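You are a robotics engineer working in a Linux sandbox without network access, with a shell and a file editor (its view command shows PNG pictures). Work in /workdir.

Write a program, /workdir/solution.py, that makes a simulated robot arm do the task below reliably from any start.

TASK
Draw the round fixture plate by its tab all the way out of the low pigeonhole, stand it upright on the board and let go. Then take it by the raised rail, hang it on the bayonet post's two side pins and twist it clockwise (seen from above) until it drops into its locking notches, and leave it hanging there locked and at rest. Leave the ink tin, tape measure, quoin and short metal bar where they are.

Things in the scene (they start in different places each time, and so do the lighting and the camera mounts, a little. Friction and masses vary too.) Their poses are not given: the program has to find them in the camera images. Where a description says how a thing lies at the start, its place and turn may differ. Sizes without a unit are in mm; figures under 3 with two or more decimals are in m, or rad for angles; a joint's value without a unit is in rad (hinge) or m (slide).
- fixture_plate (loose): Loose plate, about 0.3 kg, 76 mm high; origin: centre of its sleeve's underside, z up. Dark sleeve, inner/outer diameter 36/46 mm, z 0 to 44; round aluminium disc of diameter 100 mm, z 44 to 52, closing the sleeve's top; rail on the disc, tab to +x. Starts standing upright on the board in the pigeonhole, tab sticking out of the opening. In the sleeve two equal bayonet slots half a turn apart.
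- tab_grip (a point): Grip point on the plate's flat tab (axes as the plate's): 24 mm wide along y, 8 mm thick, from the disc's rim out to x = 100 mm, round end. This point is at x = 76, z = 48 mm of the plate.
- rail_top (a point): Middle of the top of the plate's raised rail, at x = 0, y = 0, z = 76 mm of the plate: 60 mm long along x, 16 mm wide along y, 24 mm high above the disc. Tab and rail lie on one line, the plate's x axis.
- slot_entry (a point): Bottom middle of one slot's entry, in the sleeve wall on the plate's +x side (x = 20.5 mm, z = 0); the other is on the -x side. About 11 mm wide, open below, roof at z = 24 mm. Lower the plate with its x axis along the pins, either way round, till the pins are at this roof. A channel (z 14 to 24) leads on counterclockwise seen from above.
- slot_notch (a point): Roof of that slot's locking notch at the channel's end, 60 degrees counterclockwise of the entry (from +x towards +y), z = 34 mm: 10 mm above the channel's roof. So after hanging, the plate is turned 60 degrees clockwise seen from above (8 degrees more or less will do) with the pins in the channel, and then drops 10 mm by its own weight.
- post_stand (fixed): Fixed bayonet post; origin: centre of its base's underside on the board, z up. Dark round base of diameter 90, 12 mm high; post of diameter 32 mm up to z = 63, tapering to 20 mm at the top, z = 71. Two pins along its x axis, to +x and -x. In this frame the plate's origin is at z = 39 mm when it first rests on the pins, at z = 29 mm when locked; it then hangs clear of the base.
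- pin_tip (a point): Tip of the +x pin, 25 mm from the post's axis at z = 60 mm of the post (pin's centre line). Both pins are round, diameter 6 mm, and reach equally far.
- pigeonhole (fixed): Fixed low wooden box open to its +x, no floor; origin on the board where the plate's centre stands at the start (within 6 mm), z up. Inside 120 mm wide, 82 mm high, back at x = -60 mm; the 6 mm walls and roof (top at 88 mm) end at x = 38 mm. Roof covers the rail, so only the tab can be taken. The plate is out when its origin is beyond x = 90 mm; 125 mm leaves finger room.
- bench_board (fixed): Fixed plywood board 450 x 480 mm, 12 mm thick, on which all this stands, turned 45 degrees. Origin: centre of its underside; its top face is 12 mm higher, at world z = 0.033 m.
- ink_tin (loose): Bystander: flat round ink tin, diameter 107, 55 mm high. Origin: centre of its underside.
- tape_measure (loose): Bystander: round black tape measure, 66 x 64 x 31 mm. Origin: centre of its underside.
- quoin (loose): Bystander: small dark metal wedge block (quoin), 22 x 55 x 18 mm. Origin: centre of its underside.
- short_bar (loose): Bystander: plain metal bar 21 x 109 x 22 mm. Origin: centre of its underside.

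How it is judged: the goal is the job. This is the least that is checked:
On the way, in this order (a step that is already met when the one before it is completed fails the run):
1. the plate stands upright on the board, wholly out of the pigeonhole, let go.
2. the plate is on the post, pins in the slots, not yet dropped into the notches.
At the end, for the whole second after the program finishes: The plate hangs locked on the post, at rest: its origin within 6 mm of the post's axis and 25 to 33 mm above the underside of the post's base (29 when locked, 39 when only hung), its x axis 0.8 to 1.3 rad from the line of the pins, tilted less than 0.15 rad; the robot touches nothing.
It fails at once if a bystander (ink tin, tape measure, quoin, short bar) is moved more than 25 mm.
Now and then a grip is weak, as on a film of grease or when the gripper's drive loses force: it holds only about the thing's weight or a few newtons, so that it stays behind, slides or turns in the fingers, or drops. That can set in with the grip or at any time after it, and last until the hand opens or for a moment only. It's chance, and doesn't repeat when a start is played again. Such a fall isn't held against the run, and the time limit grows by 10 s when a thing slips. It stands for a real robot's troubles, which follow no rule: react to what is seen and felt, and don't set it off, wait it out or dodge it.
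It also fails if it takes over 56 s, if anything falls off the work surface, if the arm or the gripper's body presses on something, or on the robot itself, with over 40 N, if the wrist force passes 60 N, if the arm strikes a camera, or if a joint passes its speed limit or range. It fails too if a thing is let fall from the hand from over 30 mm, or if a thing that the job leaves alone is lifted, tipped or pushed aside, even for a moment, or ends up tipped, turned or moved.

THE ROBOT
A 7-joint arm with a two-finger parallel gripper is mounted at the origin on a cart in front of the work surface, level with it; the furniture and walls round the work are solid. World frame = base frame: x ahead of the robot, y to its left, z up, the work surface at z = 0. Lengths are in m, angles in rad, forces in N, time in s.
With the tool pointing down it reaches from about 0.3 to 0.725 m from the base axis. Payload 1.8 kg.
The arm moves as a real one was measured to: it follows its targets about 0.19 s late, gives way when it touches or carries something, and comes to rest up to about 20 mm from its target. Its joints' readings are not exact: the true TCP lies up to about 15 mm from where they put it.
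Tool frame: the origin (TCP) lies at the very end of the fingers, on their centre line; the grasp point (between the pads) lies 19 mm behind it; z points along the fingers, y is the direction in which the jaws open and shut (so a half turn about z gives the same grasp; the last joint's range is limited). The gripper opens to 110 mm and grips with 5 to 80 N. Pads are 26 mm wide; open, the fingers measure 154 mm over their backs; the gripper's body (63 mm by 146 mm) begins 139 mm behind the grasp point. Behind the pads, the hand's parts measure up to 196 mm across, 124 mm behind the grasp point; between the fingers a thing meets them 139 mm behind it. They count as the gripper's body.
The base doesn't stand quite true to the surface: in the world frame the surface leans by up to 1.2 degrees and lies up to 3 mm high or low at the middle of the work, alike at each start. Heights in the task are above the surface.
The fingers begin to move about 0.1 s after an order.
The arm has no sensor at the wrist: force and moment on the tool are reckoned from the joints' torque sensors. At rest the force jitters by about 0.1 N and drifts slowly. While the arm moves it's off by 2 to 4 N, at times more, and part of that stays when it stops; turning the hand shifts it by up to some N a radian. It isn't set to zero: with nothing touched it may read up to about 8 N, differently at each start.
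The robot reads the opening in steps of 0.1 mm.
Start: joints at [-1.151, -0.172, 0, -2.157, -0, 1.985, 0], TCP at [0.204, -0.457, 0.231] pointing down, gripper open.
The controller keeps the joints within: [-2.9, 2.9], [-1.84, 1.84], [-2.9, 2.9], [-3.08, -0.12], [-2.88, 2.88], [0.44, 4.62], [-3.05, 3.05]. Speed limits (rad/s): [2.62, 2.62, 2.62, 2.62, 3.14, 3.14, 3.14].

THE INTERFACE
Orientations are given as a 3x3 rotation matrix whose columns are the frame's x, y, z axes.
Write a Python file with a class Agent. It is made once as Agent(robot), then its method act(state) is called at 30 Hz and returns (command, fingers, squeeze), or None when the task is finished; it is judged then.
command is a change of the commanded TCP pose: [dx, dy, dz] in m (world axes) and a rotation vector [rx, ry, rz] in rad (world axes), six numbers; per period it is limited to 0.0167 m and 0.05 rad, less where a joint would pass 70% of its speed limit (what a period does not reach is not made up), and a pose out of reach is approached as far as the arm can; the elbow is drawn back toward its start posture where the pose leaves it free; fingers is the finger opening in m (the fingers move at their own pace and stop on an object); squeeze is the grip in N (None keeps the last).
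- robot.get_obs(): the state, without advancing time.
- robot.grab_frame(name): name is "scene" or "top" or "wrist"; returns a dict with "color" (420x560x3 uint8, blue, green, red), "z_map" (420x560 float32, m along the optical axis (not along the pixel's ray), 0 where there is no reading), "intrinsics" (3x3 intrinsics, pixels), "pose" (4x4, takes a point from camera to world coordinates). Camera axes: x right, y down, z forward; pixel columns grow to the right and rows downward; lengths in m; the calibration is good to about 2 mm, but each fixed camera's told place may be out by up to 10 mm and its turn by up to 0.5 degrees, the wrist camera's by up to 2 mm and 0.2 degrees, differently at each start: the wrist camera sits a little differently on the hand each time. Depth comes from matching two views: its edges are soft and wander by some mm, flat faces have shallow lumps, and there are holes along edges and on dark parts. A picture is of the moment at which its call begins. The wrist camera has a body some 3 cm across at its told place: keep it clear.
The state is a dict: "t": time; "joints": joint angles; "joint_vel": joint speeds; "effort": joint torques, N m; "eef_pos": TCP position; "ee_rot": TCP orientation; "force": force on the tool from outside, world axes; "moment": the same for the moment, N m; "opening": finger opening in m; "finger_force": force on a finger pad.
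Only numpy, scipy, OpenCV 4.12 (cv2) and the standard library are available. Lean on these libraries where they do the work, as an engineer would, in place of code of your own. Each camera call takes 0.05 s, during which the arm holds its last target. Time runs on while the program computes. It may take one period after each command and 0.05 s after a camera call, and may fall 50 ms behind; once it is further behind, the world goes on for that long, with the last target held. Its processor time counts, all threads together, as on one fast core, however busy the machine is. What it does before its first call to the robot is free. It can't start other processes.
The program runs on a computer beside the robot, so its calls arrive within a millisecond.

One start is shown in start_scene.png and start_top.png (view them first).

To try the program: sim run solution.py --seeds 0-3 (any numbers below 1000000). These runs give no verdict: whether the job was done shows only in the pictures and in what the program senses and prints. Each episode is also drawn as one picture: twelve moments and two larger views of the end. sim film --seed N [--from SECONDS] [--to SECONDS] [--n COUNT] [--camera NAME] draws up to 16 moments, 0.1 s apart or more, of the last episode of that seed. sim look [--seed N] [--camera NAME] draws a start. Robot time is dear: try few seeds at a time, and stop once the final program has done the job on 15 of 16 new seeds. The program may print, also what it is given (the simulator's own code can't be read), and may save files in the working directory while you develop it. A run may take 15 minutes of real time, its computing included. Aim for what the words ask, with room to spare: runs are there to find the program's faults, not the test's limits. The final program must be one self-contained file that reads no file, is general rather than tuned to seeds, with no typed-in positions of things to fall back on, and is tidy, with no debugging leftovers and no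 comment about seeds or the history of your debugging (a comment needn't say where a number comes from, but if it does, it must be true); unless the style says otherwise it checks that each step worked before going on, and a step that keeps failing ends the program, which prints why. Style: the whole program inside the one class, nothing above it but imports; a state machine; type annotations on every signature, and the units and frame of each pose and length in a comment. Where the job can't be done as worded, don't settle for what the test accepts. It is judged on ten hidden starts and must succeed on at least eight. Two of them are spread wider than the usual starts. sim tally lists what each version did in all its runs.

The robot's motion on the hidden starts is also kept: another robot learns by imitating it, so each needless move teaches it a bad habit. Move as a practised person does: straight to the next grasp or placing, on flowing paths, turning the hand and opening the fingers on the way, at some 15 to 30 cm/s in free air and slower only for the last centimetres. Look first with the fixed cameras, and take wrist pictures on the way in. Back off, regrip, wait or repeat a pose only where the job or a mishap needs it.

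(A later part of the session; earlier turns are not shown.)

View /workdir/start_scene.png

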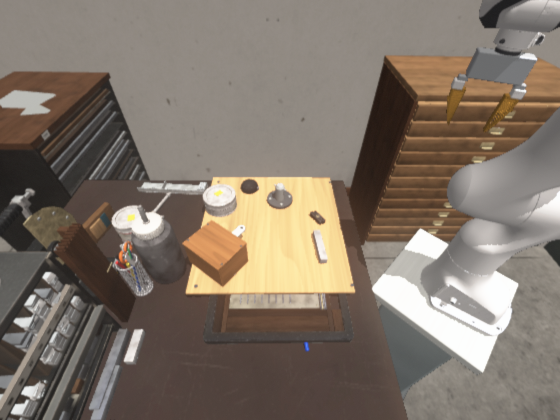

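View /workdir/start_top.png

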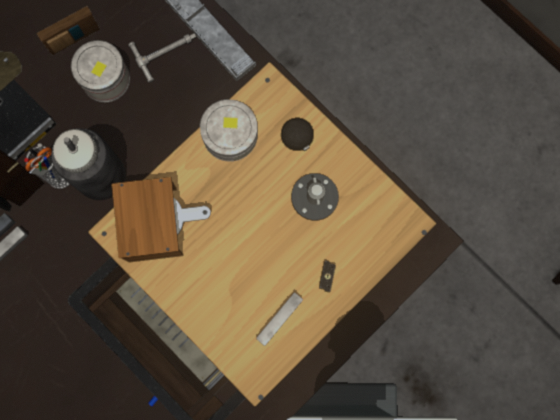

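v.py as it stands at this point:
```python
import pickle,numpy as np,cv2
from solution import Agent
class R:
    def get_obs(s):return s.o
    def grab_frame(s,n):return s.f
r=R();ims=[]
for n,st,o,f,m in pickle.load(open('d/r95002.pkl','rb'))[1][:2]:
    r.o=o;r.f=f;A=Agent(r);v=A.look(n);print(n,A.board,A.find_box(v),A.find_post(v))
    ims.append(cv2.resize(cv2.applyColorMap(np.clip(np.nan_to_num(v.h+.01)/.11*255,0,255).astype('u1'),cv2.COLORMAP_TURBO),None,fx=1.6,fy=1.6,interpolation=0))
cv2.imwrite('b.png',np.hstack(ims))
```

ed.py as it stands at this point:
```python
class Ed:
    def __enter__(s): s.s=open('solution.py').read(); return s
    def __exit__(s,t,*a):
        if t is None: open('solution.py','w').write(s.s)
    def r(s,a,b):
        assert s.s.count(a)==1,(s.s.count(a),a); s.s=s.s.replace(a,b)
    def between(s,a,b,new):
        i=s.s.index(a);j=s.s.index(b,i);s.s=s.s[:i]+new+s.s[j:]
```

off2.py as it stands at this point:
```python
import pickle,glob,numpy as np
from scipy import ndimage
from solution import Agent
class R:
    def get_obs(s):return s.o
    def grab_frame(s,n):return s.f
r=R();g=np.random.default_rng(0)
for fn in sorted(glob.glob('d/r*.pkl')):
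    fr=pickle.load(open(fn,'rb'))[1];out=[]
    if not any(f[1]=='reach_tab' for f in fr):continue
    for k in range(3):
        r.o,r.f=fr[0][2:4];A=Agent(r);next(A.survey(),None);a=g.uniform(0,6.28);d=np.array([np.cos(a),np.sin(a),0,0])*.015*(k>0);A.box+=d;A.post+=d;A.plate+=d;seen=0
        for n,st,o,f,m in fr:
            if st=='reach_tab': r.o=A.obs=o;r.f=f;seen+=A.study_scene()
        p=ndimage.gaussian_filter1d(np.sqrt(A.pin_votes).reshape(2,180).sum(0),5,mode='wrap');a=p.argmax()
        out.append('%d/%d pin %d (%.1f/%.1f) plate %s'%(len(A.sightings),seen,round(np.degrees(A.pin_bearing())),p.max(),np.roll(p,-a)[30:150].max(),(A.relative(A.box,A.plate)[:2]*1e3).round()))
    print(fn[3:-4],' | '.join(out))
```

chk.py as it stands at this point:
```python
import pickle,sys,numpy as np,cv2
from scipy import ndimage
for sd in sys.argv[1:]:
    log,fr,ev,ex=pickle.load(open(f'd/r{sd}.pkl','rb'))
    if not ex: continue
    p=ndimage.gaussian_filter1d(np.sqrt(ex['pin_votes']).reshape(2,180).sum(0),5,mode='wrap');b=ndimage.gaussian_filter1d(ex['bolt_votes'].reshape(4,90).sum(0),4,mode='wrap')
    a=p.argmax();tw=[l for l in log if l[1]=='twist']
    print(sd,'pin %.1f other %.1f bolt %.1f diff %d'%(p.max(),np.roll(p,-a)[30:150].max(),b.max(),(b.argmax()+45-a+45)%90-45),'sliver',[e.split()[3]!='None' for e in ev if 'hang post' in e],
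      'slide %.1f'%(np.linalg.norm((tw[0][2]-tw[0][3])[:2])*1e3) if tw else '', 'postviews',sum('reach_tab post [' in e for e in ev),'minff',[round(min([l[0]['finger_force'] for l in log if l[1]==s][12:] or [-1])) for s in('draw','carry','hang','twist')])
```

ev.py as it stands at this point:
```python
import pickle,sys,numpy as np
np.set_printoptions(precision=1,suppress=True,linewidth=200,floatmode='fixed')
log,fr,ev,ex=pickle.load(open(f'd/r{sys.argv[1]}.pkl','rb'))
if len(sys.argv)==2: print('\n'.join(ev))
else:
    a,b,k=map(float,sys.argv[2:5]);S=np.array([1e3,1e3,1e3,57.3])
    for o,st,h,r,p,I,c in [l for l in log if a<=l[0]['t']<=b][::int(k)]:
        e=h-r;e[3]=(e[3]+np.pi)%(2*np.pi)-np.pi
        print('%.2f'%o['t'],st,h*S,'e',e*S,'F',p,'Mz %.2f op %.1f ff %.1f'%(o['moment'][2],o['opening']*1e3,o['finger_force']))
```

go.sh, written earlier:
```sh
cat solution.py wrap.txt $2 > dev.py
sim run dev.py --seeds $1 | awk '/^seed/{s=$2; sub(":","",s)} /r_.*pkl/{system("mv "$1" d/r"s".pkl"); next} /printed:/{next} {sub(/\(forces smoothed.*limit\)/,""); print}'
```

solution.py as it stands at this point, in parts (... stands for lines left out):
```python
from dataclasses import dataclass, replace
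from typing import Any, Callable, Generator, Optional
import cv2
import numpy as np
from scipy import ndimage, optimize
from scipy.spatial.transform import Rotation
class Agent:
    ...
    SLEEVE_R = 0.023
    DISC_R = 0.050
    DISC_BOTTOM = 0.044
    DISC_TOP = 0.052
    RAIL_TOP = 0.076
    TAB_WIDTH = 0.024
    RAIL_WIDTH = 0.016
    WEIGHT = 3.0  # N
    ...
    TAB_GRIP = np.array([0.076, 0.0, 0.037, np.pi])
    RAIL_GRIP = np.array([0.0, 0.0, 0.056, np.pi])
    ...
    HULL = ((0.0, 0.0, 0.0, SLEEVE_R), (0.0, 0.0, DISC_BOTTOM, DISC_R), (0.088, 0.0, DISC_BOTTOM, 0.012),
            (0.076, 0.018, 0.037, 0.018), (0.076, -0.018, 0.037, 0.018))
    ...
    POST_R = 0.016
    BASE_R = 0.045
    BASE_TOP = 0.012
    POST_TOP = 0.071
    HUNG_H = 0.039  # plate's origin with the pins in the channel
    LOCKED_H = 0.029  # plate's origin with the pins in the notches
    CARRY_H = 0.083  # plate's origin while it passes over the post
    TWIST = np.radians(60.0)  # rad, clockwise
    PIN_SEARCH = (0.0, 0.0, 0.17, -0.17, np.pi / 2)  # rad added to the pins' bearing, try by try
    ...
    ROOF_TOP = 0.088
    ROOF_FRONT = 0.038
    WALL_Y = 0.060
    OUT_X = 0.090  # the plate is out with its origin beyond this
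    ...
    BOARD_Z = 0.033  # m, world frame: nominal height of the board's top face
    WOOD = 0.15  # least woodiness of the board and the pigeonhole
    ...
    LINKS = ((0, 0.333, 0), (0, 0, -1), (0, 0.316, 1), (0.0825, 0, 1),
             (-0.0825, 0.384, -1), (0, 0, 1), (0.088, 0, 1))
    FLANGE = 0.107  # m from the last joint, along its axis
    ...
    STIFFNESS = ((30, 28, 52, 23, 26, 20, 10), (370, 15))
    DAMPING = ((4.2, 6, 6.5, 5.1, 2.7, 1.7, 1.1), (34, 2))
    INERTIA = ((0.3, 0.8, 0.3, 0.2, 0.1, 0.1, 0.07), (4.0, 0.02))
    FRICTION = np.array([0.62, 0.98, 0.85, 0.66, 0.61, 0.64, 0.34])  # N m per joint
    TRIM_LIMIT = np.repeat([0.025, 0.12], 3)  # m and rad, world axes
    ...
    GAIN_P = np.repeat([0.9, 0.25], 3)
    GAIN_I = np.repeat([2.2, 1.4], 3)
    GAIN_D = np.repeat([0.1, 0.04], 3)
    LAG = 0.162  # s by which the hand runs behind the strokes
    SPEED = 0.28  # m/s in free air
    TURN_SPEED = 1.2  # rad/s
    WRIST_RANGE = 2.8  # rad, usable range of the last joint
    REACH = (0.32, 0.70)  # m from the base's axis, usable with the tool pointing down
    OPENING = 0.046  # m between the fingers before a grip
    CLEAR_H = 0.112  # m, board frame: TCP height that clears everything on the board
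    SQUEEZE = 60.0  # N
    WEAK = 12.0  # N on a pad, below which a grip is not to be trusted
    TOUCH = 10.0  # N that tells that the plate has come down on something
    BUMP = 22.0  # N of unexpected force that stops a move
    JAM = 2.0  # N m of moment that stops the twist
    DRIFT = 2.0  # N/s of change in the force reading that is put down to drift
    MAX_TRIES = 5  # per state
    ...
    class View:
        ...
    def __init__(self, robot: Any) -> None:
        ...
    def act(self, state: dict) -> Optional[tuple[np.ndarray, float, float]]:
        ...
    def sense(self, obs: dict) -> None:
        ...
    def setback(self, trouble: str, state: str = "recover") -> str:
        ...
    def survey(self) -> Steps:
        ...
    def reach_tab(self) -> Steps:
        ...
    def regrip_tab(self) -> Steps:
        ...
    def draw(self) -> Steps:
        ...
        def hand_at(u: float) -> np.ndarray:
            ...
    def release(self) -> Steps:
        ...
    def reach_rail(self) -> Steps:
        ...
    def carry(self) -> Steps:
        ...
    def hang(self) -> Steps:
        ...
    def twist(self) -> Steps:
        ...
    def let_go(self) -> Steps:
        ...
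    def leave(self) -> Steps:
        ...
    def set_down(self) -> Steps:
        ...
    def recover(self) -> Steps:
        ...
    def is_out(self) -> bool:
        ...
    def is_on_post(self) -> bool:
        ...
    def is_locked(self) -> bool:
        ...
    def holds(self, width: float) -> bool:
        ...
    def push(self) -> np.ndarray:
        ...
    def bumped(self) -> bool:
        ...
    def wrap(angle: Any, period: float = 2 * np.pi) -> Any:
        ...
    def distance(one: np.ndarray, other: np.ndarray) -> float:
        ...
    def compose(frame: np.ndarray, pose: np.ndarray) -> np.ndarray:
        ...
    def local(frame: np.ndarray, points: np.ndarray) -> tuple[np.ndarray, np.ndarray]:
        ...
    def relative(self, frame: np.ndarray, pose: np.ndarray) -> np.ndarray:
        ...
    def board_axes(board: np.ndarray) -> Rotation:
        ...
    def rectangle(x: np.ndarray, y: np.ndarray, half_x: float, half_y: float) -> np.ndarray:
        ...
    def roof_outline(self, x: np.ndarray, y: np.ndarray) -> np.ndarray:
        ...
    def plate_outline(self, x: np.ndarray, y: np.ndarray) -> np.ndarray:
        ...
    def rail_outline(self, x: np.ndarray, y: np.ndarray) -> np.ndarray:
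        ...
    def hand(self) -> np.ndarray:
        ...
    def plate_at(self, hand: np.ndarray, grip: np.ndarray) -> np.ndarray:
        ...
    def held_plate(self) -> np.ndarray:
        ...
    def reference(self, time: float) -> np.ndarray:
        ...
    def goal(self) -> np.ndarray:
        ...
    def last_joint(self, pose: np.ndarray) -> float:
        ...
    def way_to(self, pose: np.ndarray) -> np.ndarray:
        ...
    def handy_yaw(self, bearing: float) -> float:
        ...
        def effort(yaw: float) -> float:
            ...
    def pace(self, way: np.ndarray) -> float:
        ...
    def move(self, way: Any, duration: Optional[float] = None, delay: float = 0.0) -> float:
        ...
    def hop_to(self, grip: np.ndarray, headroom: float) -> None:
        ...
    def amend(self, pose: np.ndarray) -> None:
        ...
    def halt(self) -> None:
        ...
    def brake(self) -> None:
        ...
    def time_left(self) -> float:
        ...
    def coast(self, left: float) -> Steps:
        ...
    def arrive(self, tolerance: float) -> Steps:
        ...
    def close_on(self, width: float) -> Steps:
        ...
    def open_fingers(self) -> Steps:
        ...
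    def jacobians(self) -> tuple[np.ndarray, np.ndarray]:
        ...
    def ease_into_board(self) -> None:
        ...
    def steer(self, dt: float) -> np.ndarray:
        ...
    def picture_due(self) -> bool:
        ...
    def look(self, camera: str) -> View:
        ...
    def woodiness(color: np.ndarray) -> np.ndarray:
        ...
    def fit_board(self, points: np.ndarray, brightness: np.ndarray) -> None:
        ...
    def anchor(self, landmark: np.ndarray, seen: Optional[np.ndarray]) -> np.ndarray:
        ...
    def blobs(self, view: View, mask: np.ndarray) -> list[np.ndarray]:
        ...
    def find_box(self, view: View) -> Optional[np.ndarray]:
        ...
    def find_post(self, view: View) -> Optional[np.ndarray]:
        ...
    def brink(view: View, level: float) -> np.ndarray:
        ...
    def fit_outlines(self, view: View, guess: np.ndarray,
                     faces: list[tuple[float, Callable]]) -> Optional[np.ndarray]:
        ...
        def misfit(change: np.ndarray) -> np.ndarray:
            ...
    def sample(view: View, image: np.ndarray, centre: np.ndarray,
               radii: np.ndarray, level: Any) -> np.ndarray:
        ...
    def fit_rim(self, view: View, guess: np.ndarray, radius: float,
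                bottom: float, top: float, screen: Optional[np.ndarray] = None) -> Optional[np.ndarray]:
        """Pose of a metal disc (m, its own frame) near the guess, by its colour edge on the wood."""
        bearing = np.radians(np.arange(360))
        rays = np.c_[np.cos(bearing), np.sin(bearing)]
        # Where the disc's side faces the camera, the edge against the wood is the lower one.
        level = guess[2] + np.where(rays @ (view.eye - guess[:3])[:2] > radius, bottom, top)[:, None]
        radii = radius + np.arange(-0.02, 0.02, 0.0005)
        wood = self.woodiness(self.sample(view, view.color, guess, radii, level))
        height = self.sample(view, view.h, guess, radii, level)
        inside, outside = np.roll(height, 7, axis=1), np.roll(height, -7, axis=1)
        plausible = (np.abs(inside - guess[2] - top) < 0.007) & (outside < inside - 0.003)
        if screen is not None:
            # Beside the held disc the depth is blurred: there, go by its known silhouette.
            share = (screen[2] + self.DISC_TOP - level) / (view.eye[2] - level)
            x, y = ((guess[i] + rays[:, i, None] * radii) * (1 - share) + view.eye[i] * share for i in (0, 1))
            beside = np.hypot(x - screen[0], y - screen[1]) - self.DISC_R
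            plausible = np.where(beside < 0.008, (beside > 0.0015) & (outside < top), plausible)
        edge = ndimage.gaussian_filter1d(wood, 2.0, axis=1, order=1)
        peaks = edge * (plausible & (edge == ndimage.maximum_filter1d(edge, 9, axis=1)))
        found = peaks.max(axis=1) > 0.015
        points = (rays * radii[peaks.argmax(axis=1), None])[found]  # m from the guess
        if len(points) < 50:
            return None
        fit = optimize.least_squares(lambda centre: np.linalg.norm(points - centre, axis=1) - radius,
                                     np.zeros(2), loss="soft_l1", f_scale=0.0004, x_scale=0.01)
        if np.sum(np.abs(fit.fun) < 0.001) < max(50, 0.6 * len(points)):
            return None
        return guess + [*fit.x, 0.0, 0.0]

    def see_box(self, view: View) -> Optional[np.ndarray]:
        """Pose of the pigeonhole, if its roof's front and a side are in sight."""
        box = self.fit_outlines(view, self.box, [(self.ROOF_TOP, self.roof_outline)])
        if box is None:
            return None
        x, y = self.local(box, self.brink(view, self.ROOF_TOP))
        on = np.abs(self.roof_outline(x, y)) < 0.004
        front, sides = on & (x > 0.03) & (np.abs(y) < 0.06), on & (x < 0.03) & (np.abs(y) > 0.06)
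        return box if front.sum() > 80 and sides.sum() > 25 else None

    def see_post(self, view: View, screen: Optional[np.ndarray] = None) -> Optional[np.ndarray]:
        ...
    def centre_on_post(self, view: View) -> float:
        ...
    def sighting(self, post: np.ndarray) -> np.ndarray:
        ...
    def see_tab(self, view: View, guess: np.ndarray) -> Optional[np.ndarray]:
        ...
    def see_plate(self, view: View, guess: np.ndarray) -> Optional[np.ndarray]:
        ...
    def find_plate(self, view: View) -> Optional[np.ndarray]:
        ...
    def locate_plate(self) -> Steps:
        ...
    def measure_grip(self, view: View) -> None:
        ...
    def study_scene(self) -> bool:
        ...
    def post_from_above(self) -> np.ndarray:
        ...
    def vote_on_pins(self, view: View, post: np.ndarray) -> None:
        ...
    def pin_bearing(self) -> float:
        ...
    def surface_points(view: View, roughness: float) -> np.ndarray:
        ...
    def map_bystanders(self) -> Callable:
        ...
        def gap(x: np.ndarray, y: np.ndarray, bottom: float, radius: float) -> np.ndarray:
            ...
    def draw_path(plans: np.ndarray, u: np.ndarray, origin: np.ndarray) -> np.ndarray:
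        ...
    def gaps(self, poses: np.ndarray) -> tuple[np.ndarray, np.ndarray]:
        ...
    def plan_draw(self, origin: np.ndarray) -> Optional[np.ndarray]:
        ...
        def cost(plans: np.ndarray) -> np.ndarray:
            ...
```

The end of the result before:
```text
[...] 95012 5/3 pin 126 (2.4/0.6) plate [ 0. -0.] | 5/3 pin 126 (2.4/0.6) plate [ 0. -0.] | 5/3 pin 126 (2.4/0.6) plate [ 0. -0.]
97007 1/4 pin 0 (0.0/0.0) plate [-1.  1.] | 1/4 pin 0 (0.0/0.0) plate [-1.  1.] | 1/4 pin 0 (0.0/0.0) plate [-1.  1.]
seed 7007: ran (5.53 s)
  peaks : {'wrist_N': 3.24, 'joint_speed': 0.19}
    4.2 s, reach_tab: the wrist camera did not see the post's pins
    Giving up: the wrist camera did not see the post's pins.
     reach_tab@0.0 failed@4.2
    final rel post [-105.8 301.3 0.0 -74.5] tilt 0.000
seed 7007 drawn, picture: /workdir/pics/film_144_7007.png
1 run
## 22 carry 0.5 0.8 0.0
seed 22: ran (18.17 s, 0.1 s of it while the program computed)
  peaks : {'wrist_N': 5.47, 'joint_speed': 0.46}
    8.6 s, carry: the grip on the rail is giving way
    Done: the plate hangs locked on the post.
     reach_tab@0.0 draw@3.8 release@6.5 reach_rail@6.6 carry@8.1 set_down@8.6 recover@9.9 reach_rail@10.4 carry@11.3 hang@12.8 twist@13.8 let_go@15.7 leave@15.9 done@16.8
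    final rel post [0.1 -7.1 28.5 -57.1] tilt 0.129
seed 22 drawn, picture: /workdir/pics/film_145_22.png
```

```bash
cd /workdir; cat > v.py <<'E'
import pickle,numpy as np,solution
from solution import Agent
np.set_printoptions(precision=1,suppress=True,linewidth=200)
class R:
    def get_obs(s):return s.o
    def grab_frame(s,n):return s.f
r=R();ls=solution.optimize.least_squares
def spy(*a,**k):
    f=ls(*a,**k);print('   n',len(f.fun),'x',f.x*1e3,'res',np.percentile(f.fun*1e3,[5,25,50,75,95]),end='');return f
solution.optimize.least_squares=spy
for sd in (97007,105,100):
    for n,st,o,f,m in [f for f in pickle.load(open(f'd/r{sd}.pkl','rb'))[1] if f[1]=='reach_tab'][:4]:
        r.o=o;r.f=f;A=Agent(r);A.__dict__.update(m);print(sd,'%.2f'%o['t'],end='');print(' ',A.see_post(A.look(n)) is not None)
E
python3 v.py
```

```text
97007 2.02   n 320 x [-0.7  6. ] res [-4.6 -2.8 -0.7 -0.3  0. ]  False
97007 2.33   n 338 x [-0.6  3.2] res [-3.3 -2.3 -1.3 -1.  -0.7]  False
97007 2.65   n 324 x [-0.5  0.9] res [-3.1 -2.1 -1.2 -0.8 -0.4]  False
97007 2.97   n 170 x [ 1.9 -1.7] res [-3.2 -1.3 -0.5  0.5  1. ]  False
105 1.88   n 311 x [0.6 5.1] res [-3.5 -2.1 -0.5 -0.3 -0. ]  True
105 2.20   n 354 x [-0.1  1.9] res [-1.9 -1.5 -1.2 -1.  -0.7]  False
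105 2.52   n 350 x [0.  0.7] res [-1.4 -1.2 -1.1 -0.9 -0.7]  False
105 2.83   n 229 x [ 4.  -3.4] res [-2.2 -0.8 -0.4  0.1  0.6]  True
100 1.78   n 259 x [0.2 8.9] res [-5.4 -2.8 -0.6 -0.3  0.4]  True
100 2.10   n 285 x [-0.4  1.5] res [-4.5 -1.8 -0.9 -0.3  0. ]  False
100 2.42   n 250 x [-1.  -0.1] res [-4.  -1.6 -0.4 -0.1  0.3]  True
100 2.73   n 222 x [ 4.6 -0. ] res [-4.  -0.8 -0.3  0.   0.7]  True
```

```bash
cd /workdir; python3 - <<'E'
from ed import Ed
with Ed() as e:
    e.between("        fit = optimize.least_squares(lambda centre","    def see_box(",'''        # Motion blur eats into a dark disc; with over half the rim in sight, that is fitted too.
        wide = len(points) > 180
        tolerance = 0.002 if wide else 0.001  # m
        fit = optimize.least_squares(lambda p: np.linalg.norm(points - p[:2], axis=1) - radius + p[2:].sum(),
                                     np.zeros(2 + wide), loss="soft_l1", f_scale=0.4 * tolerance, x_scale=0.01)
        if np.sum(np.abs(fit.fun) < tolerance) < max(50, 0.6 * len(points)) or abs(fit.x[2:].sum()) > 0.004:
            return None
        return guess + [*fit.x[:2], 0.0, 0.0]

''')
E
python3 off2.py | cut -d'|' -f1,2
cat > inj.txt <<'E'

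_B2=Agent
class Agent(_B2):
    PIN_SEARCH=(1.0,0.0,0.17,-0.17,1.57)
E
bash go.sh 7007 inj.txt; python3 chk.py 7007; python3 ev.py 7007 | grep -E "ENTER|release|rail plate"
```

```text
0 6/4 pin 96 (2.5/0.4) plate [3. 3.] | 6/4 pin 96 (2.5/0.4) plate [3. 3.] 
1 6/3 pin 8 (2.3/0.6) plate [-1. -2.] | 6/3 pin 8 (2.3/0.6) plate [-1. -2.] 
100 5/3 pin 145 (1.3/0.6) plate [5. 1.] | 5/3 pin 145 (1.3/0.6) plate [5. 1.] 
101 6/3 pin 33 (2.3/0.5) plate [-0.  4.] | 6/3 pin 33 (2.3/0.5) plate [-0.  4.] 
102 5/2 pin 155 (2.3/0.4) plate [2. 1.] | 5/2 pin 155 (2.3/0.4) plate [2. 1.] 
103 6/4 pin 43 (2.2/0.3) plate [ 3. -3.] | 6/4 pin 43 (2.2/0.3) plate [ 3. -3.] 
104 6/4 pin 8 (2.3/0.3) plate [0. 3.] | 6/4 pin 8 (2.3/0.3) plate [0. 3.] 
105 5/4 pin 42 (2.2/0.5) plate [ 0. -2.] | 5/4 pin 42 (2.2/0.5) plate [ 0. -2.] 
106 6/3 pin 107 (2.4/0.5) plate [ 4. -2.] | 6/3 pin 107 (2.4/0.5) plate [ 4. -2.] 
107 6/3 pin 133 (2.4/0.4) plate [ 1. -3.] | 6/3 pin 133 (2.4/0.4) plate [ 1. -3.] 
14 4/3 pin 106 (1.9/0.0) plate [2. 1.] | 4/3 pin 106 (1.9/0.0) plate [2. 1.] 
2 6/3 pin 121 (2.2/0.3) plate [2. 3.] | 6/3 pin 121 (2.2/0.3) plate [2. 3.] 
20 6/4 pin 142 (2.2/0.2) plate [ 0. -3.] | 6/4 pin 142 (2.2/0.2) plate [ 0. -3.] 
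22 5/3 pin 104 (2.7/0.3) plate [1. 5.] | 5/3 pin 104 (2.7/0.3) plate [1. 5.] 
23 5/3 pin 156 (2.4/0.3) plate [2. 3.] | 5/3 pin 156 (2.4/0.3) plate [2. 3.] 
24 5/4 pin 166 (2.1/0.1) plate [2. 1.] | 5/4 pin 166 (2.1/0.1) plate [2. 1.] 
25 5/3 pin 73 (2.2/0.2) plate [-1. -2.] | 5/3 pin 73 (2.2/0.2) plate [-1. -2.] 
29 6/4 pin 22 (1.8/0.8) plate [-1. -4.] | 6/4 pin 22 (1.8/0.8) plate [-1. -4.] 
3 5/3 pin 4 (2.4/0.3) plate [-2. -1.] | 5/3 pin 4 (2.4/0.3) plate [-2. -1.] 
5004 6/4 pin 110 (2.6/0.5) plate [-2. -1.] | 6/4 pin 110 (2.6/0.5) plate [-2. -1.] 
5012 5/3 pin 126 (2.4/0.3) plate [ 0. -0.] | 5/3 pin 126 (2.4/0.3) plate [ 0. -0.] 
7007 4/4 pin 70 (2.0/0.4) plate [-1.  1.] | 4/4 pin 70 (2.0/0.4) plate [-1.  1.] 
9101 6/3 pin 33 (2.3/0.5) plate [-0.  4.] | 6/3 pin 33 (2.3/0.5) plate [-0.  4.] 
9103 6/4 pin 43 (2.2/0.3) plate [ 3. -3.] | 6/4 pin 43 (2.2/0.3) plate [ 3. -3.] 
9104 6/4 pin 8 (2.3/0.3) plate [0. 3.] | 6/4 pin 8 (2.3/0.3) plate [0. 3.] 
9105 5/3 pin 41 (2.2/0.6) plate [ 0. -2.] | 5/3 pin 41 (2.2/0.6) plate [ 0. -2.] 
9106 6/3 pin 107 (2.5/0.5) plate [ 4. -2.] | 6/3 pin 107 (2.5/0.5) plate [ 4. -2.] 
95004 6/4 pin 110 (2.6/0.5) plate [-2. -1.] | 6/4 pin 110 (2.6/0.5) plate [-2. -1.] 
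95012 5/3 pin 126 (2.4/0.3) plate [ 0. -0.] | 5/3 pin 126 (2.4/0.3) plate [ 0. -0.] 
97007 4/4 pin 70 (2.0/0.4) plate [-1.  1.] | 4/4 pin 70 (2.0/0.4) plate [-1.  1.] 
seed 7007: ran (17.67 s)
  peaks : {'wrist_N': 17.89, 'joint_speed': 0.4}
    10.4 s, hang: the sleeve did not go down over the pins
    Done: the plate hangs locked on the post.
     reach_tab@0.0 draw@4.2 release@5.9 reach_rail@6.1 carry@7.5 hang@9.5 carry@10.4 hang@12.3 twist@13.3 let_go@15.2 leave@15.4 done@16.3
    final rel post [0.5 -7.6 28.4 -57.1] tilt 0.120
seed 7007 drawn, picture: /workdir/pics/film_146_7007.png
1 run
7007 pin 2.0 other 0.5 bolt 12.7 diff 2 sliver [True, True] slide 1.1 postviews 4 minff [60, 60, 60, 60]
0.05 reach_tab ENTER hand [205.7 -454.6 207.6 -65.9] grip [0.0 0.0 0.0 0.0]
4.20 draw ENTER hand [500.6 322.9 37.8 105.2] grip [0.0 0.0 0.0 0.0]
5.90 release ENTER hand [529.6 209.1 36.1 105.4] grip [76.0 0.0 37.0 180.0]
6.07 release plate [509.1 282.8 -0.1 -73.3] tilt 0.000 guess [509.3 283.3 -0.8 -74.6]
6.12 reach_rail ENTER hand [530.2 208.0 37.7 105.3] grip [76.0 0.0 37.0 180.0]
6.82 reach_rail plate [510.4 284.1 -0.1 -73.3] tilt 0.002 guess [509.1 282.8 -0.1 -73.3]
7.50 reach_rail plate [511.9 284.5 -0.1 -73.5] tilt 0.003 guess [510.4 283.1 -0.7 -73.5]
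7.55 carry ENTER hand [510.2 283.3 55.2 106.5] grip [0.9 -1.9 55.4 -180.0]
9.53 hang ENTER hand [574.7 89.9 139.8 127.1] grip [0.5 -1.9 55.4 -180.0]
10.42 carry ENTER hand [578.8 89.2 117.5 127.2] grip [0.5 -1.9 55.1 -180.0]
12.40 hang ENTER hand [576.7 91.0 137.5 70.3] grip [0.5 -1.8 55.1 -180.0]
13.30 twist ENTER hand [575.2 90.3 100.5 70.2] grip [0.5 -1.8 55.1 -180.0]
15.20 let_go ENTER hand [573.7 92.7 84.2 10.3] grip [0.5 -1.8 55.1 -180.0]
15.40 leave ENTER hand [573.5 92.7 84.0 10.3] grip [0.5 -1.8 55.1 -180.0]
16.32 done ENTER hand [572.9 92.5 135.4 10.3] grip [0.5 -1.8 55.1 -180.0]
```

```bash
cd /workdir; python3 - <<'E'
import ast,re
s=open('solution.py').read();t=ast.parse(s);print([type(n).__name__ for n in t.body],len(s.splitlines()),max(map(len,s.splitlines())))
for n in ast.walk(t):
    if isinstance(n,ast.FunctionDef):
        if n.returns is None or any(a.annotation is None and a.arg!='self' for a in n.args.args):print('unannotated',n.name)
        if len(re.findall(r'\b'+n.name+r'\b',s))<2:print('unused',n.name)
for c in set(re.findall(r'^    ([A-Z_]+) =',s,re.M)):
    if len(re.findall(r'\b'+c+r'\b',s))<2:print('unused',c)
print(re.findall('seed|pickle|open\(',s))
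E
f(){ sim run solution.py --seeds $1 | sed 's/(forces.*limit)//' | grep -v -E "printed:|drawn"; }; f 9000-9007; f 9008-9015
for s in {9000..9015}; do cp $(sim film --seed $s --n 2 --camera top | awk '{print $2}') d/t$s.png; done
python3 - <<'E'
import cv2,glob,numpy as np
E=[];T=[]
for s in range(9000,9016):
    im=cv2.imread(glob.glob(f'pics/film_*_{s}.png')[0]);e=cv2.resize(im[675:,:600],(480,360));cv2.putText(e,str(s),(380,30),0,.9,(0,0,255),2);E.append(e)
    t=cv2.imread(f'd/t{s}.png');T.append(t)
print(T[0].shape)
cv2.imwrite('a.png',np.vstack([np.hstack(E[i:i+4]) for i in range(0,16,4)]))
cv2.imwrite('b.png',T[0])
E
```

View /workdir/a.png

View /workdir/b.png

```text
['ImportFrom', 'ImportFrom', 'Import', 'Import', 'ImportFrom', 'ImportFrom', 'ClassDef'] 1168 111
unused __init__
unused act
[]
seed 9000: ran (14.13 s, 0.05 s of it while the program computed)
  peaks : {'wrist_N': 5.71, 'joint_speed': 0.41}
    Done: the plate hangs locked on the post.
seed 9001: ran (15.02 s)
  peaks : {'wrist_N': 5.38, 'joint_speed': 0.4}
    Done: the plate hangs locked on the post.
seed 9002: ran (14.87 s, 0.06 s of it while the program computed)
  peaks : {'wrist_N': 5.73, 'joint_speed': 0.42}
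    Done: the plate hangs locked on the post.
seed 9003: ran (14.47 s)
  peaks : {'wrist_N': 4.03, 'joint_speed': 0.4}
    Done: the plate hangs locked on the post.
seed 9004: ran (14.78 s, 0.05 s of it while the program computed)
  peaks : {'wrist_N': 4.29, 'joint_speed': 0.41}
    Done: the plate hangs locked on the post.
seed 9005: ran (14.87 s)
  peaks : {'wrist_N': 5.54, 'joint_speed': 0.4}
    Done: the plate hangs locked on the post.
seed 9006: ran (15.05 s)
  peaks : {'wrist_N': 5.04, 'joint_speed': 0.41}
    Done: the plate hangs locked on the post.
seed 9007: ran (14.58 s, 0.07 s of it while the program computed)
  peaks : {'wrist_N': 5.31, 'joint_speed': 0.4}
    Done: the plate hangs locked on the post.
8 run
seed 9008: ran (14.9 s)
  peaks : {'wrist_N': 4.34, 'joint_speed': 0.4}
    Done: the plate hangs locked on the post.
seed 9009: ran (14.27 s, 0.07 s of it while the program computed)
  peaks : {'wrist_N': 4.06, 'joint_speed': 0.4}
    Done: the plate hangs locked on the post.
seed 9010: ran (14.32 s, 0.05 s of it while the program computed)
  peaks : {'wrist_N': 6.16, 'joint_speed': 0.41}
    Done: the plate hangs locked on the post.
seed 9011: ran (15.73 s, 0.08 s of it while the program computed)
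  peaks : {'wrist_N': 4.47, 'joint_speed': 0.41}
    Done: the plate hangs locked on the post.
seed 9012: ran (15.23 s)
  peaks : {'wrist_N': 5.74, 'joint_speed': 0.4}
    Done: the plate hangs locked on the post.
seed 9013: ran (15.92 s, 0.07 s of it while the program computed)
  peaks : {'wrist_N': 4.61, 'joint_speed': 0.4}
    Done: the plate hangs locked on the post.
seed 9014: ran (14.83 s)
  peaks : {'wrist_N': 5.02, 'joint_speed': 0.4}
    Done: the plate hangs locked on the post.
seed 9015: ran (14.85 s, 0.05 s of it while the program computed)
  peaks : {'wrist_N': 5.16, 'joint_speed': 0.4}
    Done: the plate hangs locked on the post.
8 run
(450, 1200, 3)
<stdin>:9: SyntaxWarning: invalid escape sequence '\('
```

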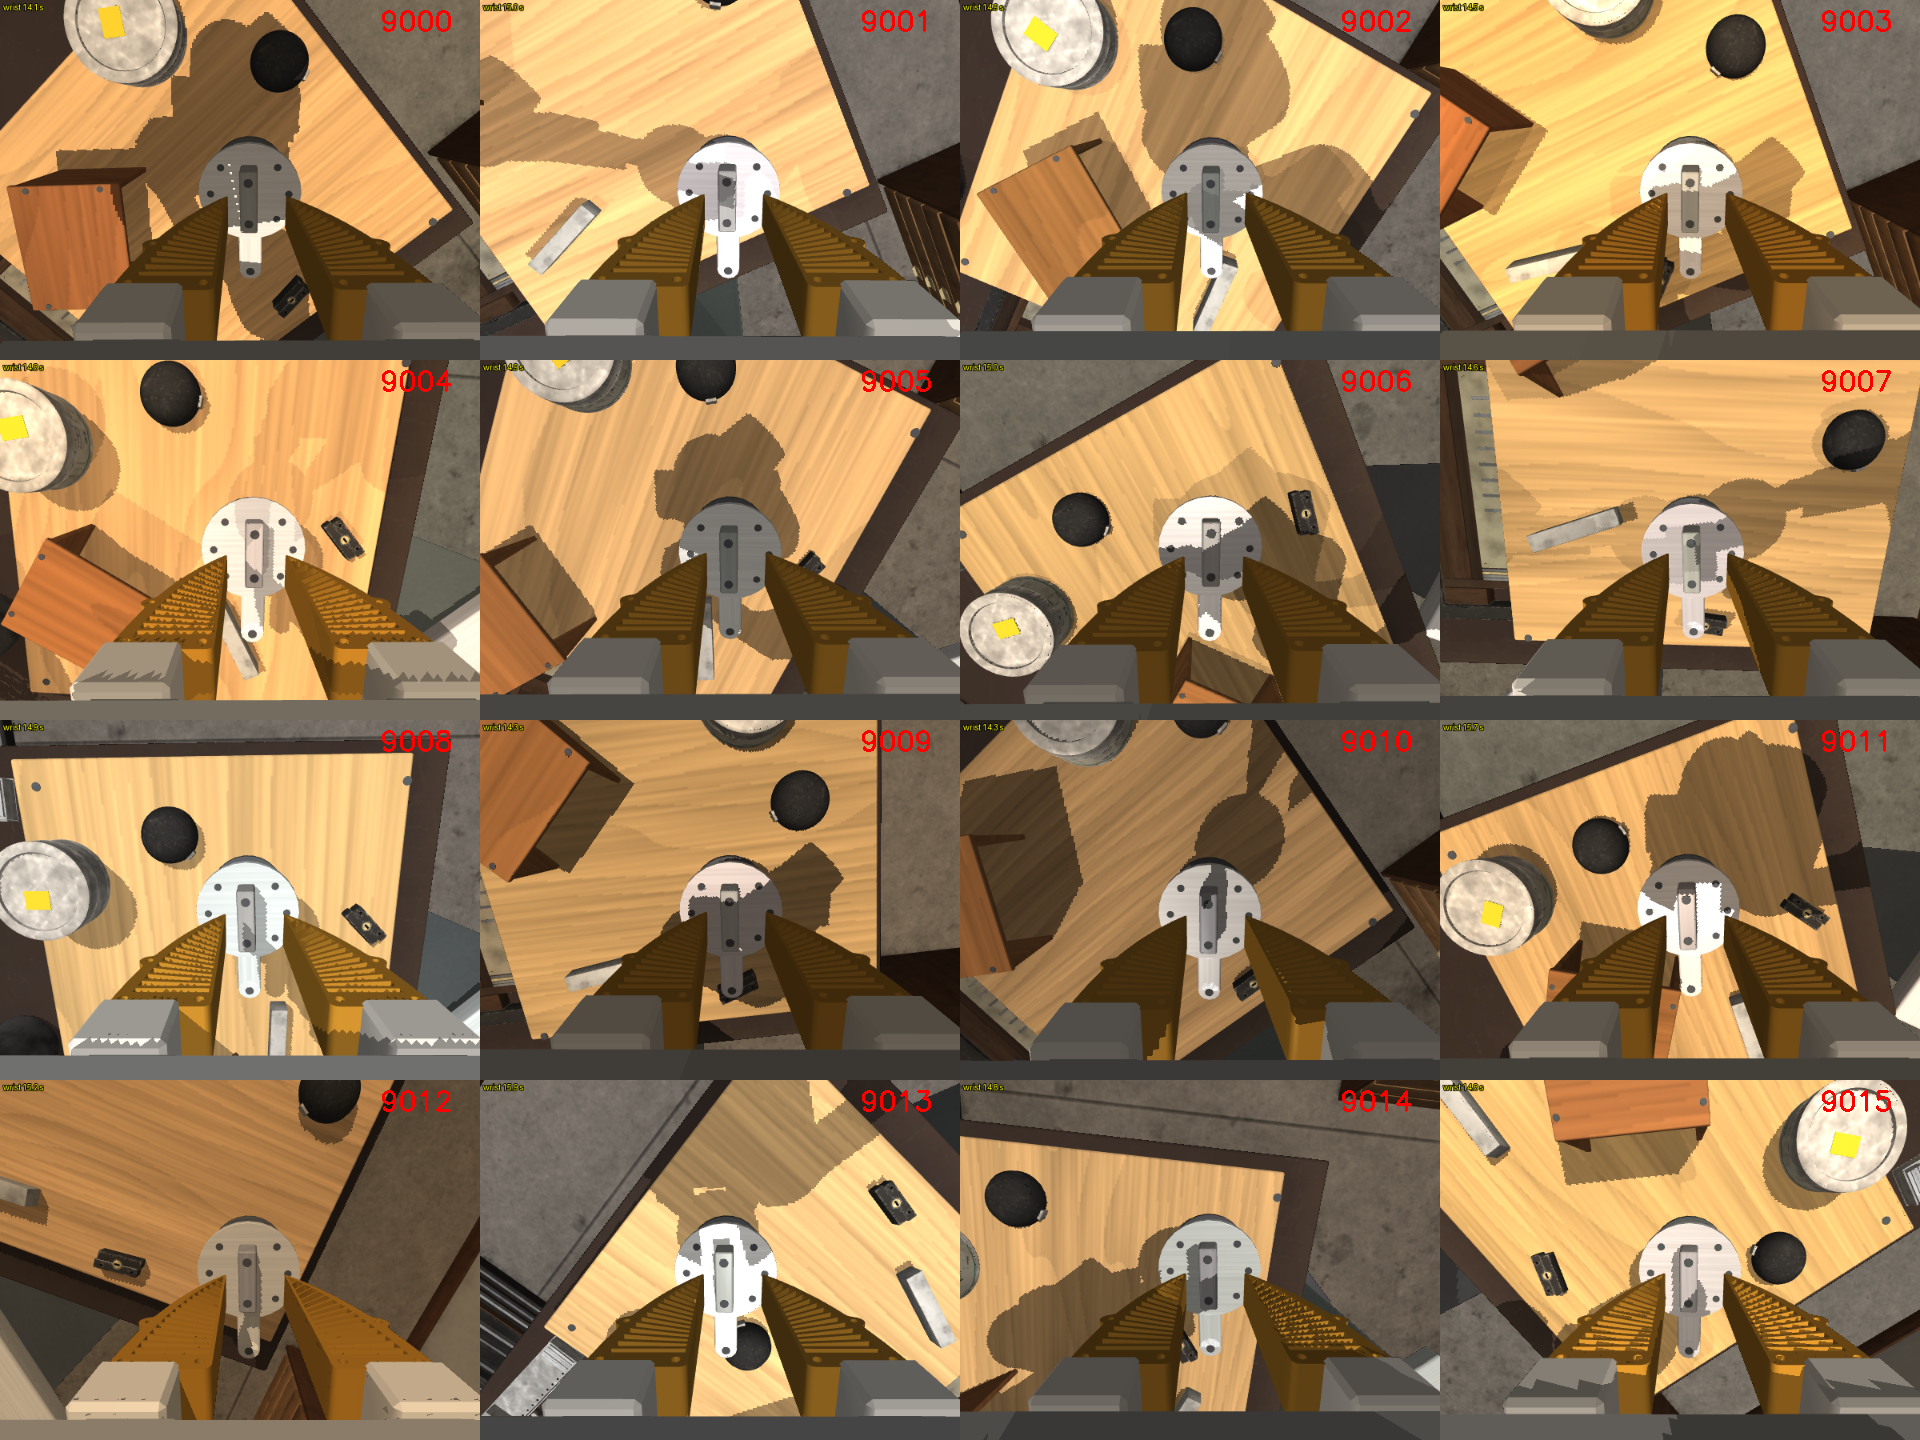

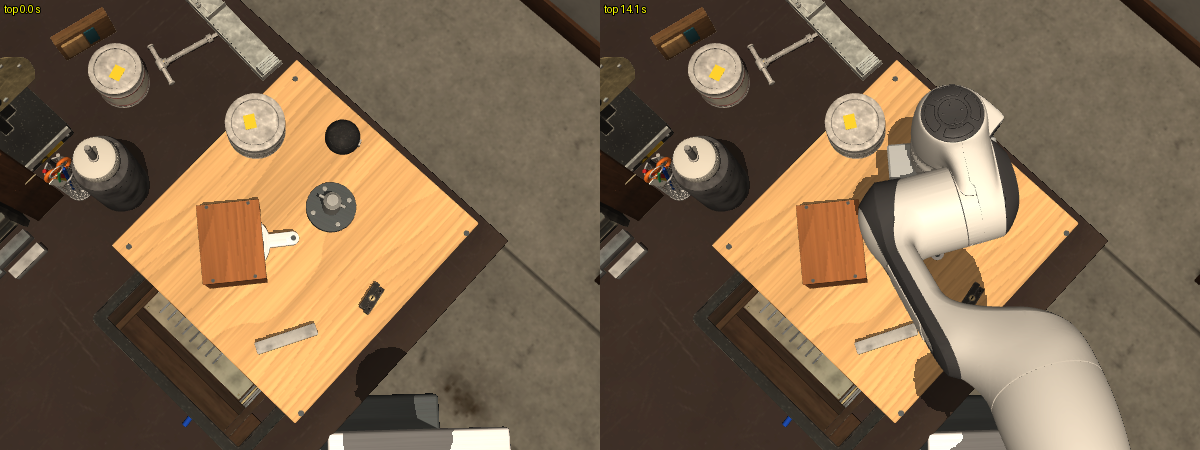

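```bash
cd /workdir; for s in {9000..9015}; do cp $(sim film --seed $s --n 2 --camera scene | awk '{print $2}') d/t$s.png; done
python3 - <<'E'
import cv2,numpy as np
E=[]
for s in range(9000,9016):
    t=cv2.imread(f'd/t{s}.png');a,b=t[:,:600].copy(),t[:,600:];m=cv2.absdiff(a,b).max(2)>25;a[m]=a[m]*.5+np.array([127,0,60])
    e=cv2.resize(a[160:345,185:415],None,fx=2,fy=2);cv2.putText(e,str(s),(5,25),0,.8,(0,0,255),2);E.append(e)
cv2.imwrite('a.png',np.vstack([np.hstack(E[i:i+4]) for i in range(0,16,4)]))
E
sim tally | tail -12
```

View /workdir/a.png

```text
version 14, dev.py: 1 runs, on seeds 103; peak wrist force 4 N, highest fall 37 mm, largest shift of a thing to be left alone 0 mm
version 15, dev.py: 1 runs, on seeds 101; peak wrist force 6 N, highest fall 0 mm, largest shift of a thing to be left alone 0 mm
version 16, dev.py: 1 runs, on seeds 103; peak wrist force 10 N, highest fall 0 mm, largest shift of a thing to be left alone 0 mm
version 17, solution.py: 16 runs, on seeds 5000-5015; peak wrist force 6 N, highest fall 0 mm, largest shift of a thing to be left alone 0 mm
version 18, dev.py: 3 runs, on seeds 5002,5004,5012; peak wrist force 5 N, highest fall 0 mm, largest shift of a thing to be left alone 0 mm
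version 19, solution.py: 19 runs, on seeds 5002,5004,5012,7000-7015; peak wrist force 31 N, highest fall 2 mm, largest shift of a thing to be left alone 1 mm
version 20, dev.py: 1 runs, on seeds 7007; peak wrist force 28 N, highest fall 1 mm, largest shift of a thing to be left alone 3 mm
version 21, dev.py: 1 runs, on seeds 7007; peak wrist force 31 N, highest fall 2 mm, largest shift of a thing to be left alone 0 mm
version 22, dev.py: 1 runs, on seeds 7007; peak wrist force 3 N, highest fall 0 mm, largest shift of a thing to be left alone 0 mm
version 23, dev.py: 1 runs, on seeds 22; peak wrist force 6 N, highest fall 0 mm, largest shift of a thing to be left alone 0 mm
version 24, dev.py: 1 runs, on seeds 7007; peak wrist force 18 N, highest fall 0 mm, largest shift of a thing to be left alone 0 mm
version 25, solution.py as it stands: 16 runs, on seeds 9000-9015; peak wrist force 6 N, highest fall 0 mm, largest shift of a thing to be left alone 0 mm
```

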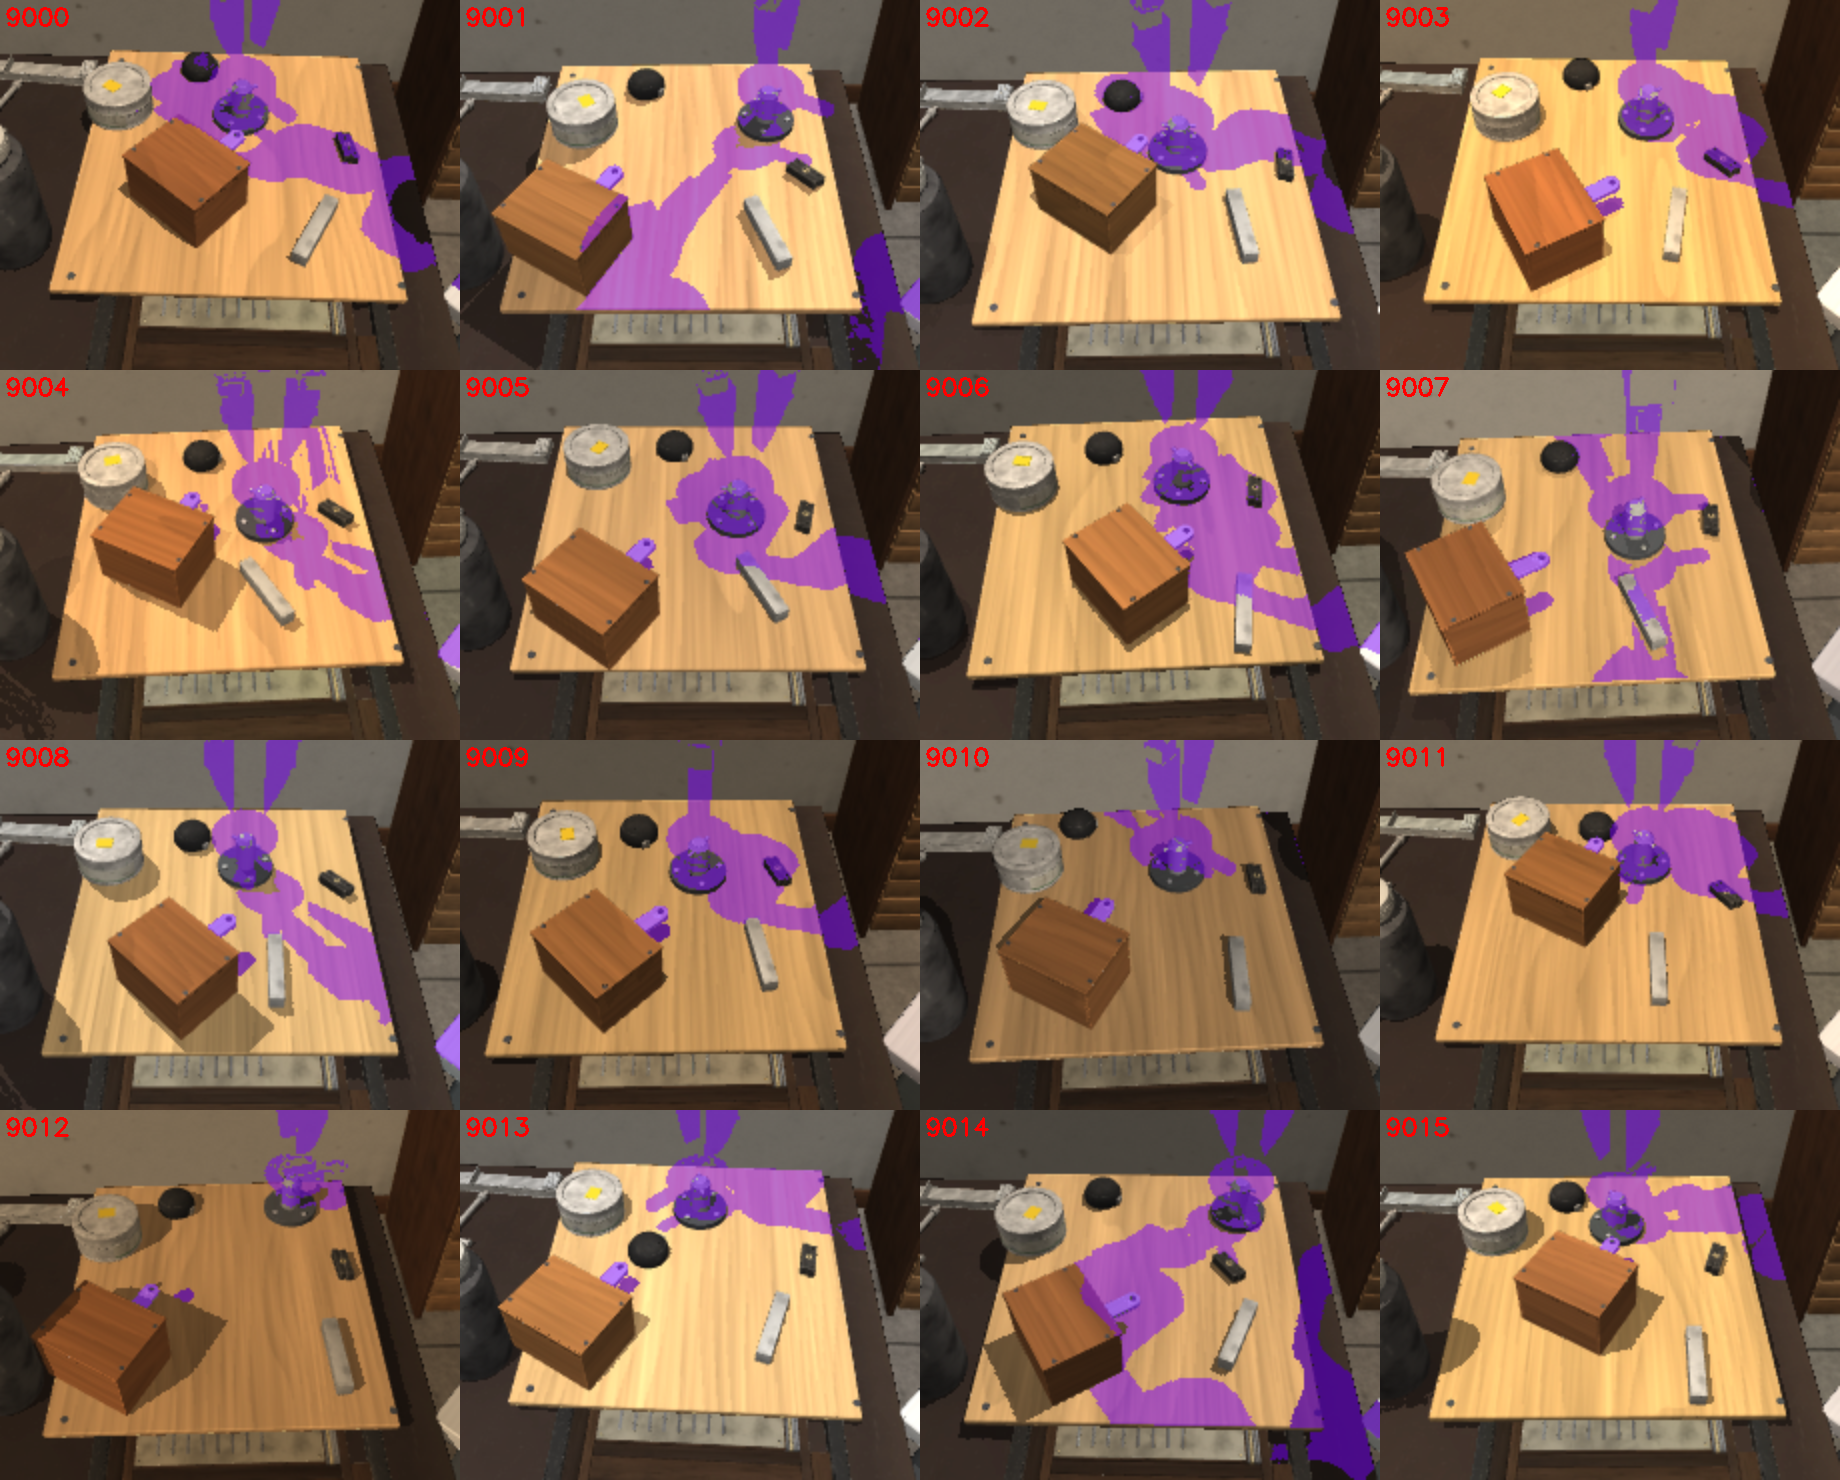

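```bash
cd /workdir; sim tally | head -15; rm -rf d/r*.pkl v15.py __pycache__
```

```text
versions 1-13: 100 runs
version 14, dev.py: 1 runs, on seeds 103; peak wrist force 4 N, highest fall 37 mm, largest shift of a thing to be left alone 0 mm
version 15, dev.py: 1 runs, on seeds 101; peak wrist force 6 N, highest fall 0 mm, largest shift of a thing to be left alone 0 mm
version 16, dev.py: 1 runs, on seeds 103; peak wrist force 10 N, highest fall 0 mm, largest shift of a thing to be left alone 0 mm
version 17, solution.py: 16 runs, on seeds 5000-5015; peak wrist force 6 N, highest fall 0 mm, largest shift of a thing to be left alone 0 mm
version 18, dev.py: 3 runs, on seeds 5002,5004,5012; peak wrist force 5 N, highest fall 0 mm, largest shift of a thing to be left alone 0 mm
version 19, solution.py: 19 runs, on seeds 5002,5004,5012,7000-7015; peak wrist force 31 N, highest fall 2 mm, largest shift of a thing to be left alone 1 mm
version 20, dev.py: 1 runs, on seeds 7007; peak wrist force 28 N, highest fall 1 mm, largest shift of a thing to be left alone 3 mm
version 21, dev.py: 1 runs, on seeds 7007; peak wrist force 31 N, highest fall 2 mm, largest shift of a thing to be left alone 0 mm
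version 22, dev.py: 1 runs, on seeds 7007; peak wrist force 3 N, highest fall 0 mm, largest shift of a thing to be left alone 0 mm
version 23, dev.py: 1 runs, on seeds 22; peak wrist force 6 N, highest fall 0 mm, largest shift of a thing to be left alone 0 mm
version 24, dev.py: 1 runs, on seeds 7007; peak wrist force 18 N, highest fall 0 mm, largest shift of a thing to be left alone 0 mm
version 25, solution.py as it stands: 16 runs, on seeds 9000-9015; peak wrist force 6 N, highest fall 0 mm, largest shift of a thing to be left alone 0 mm
```

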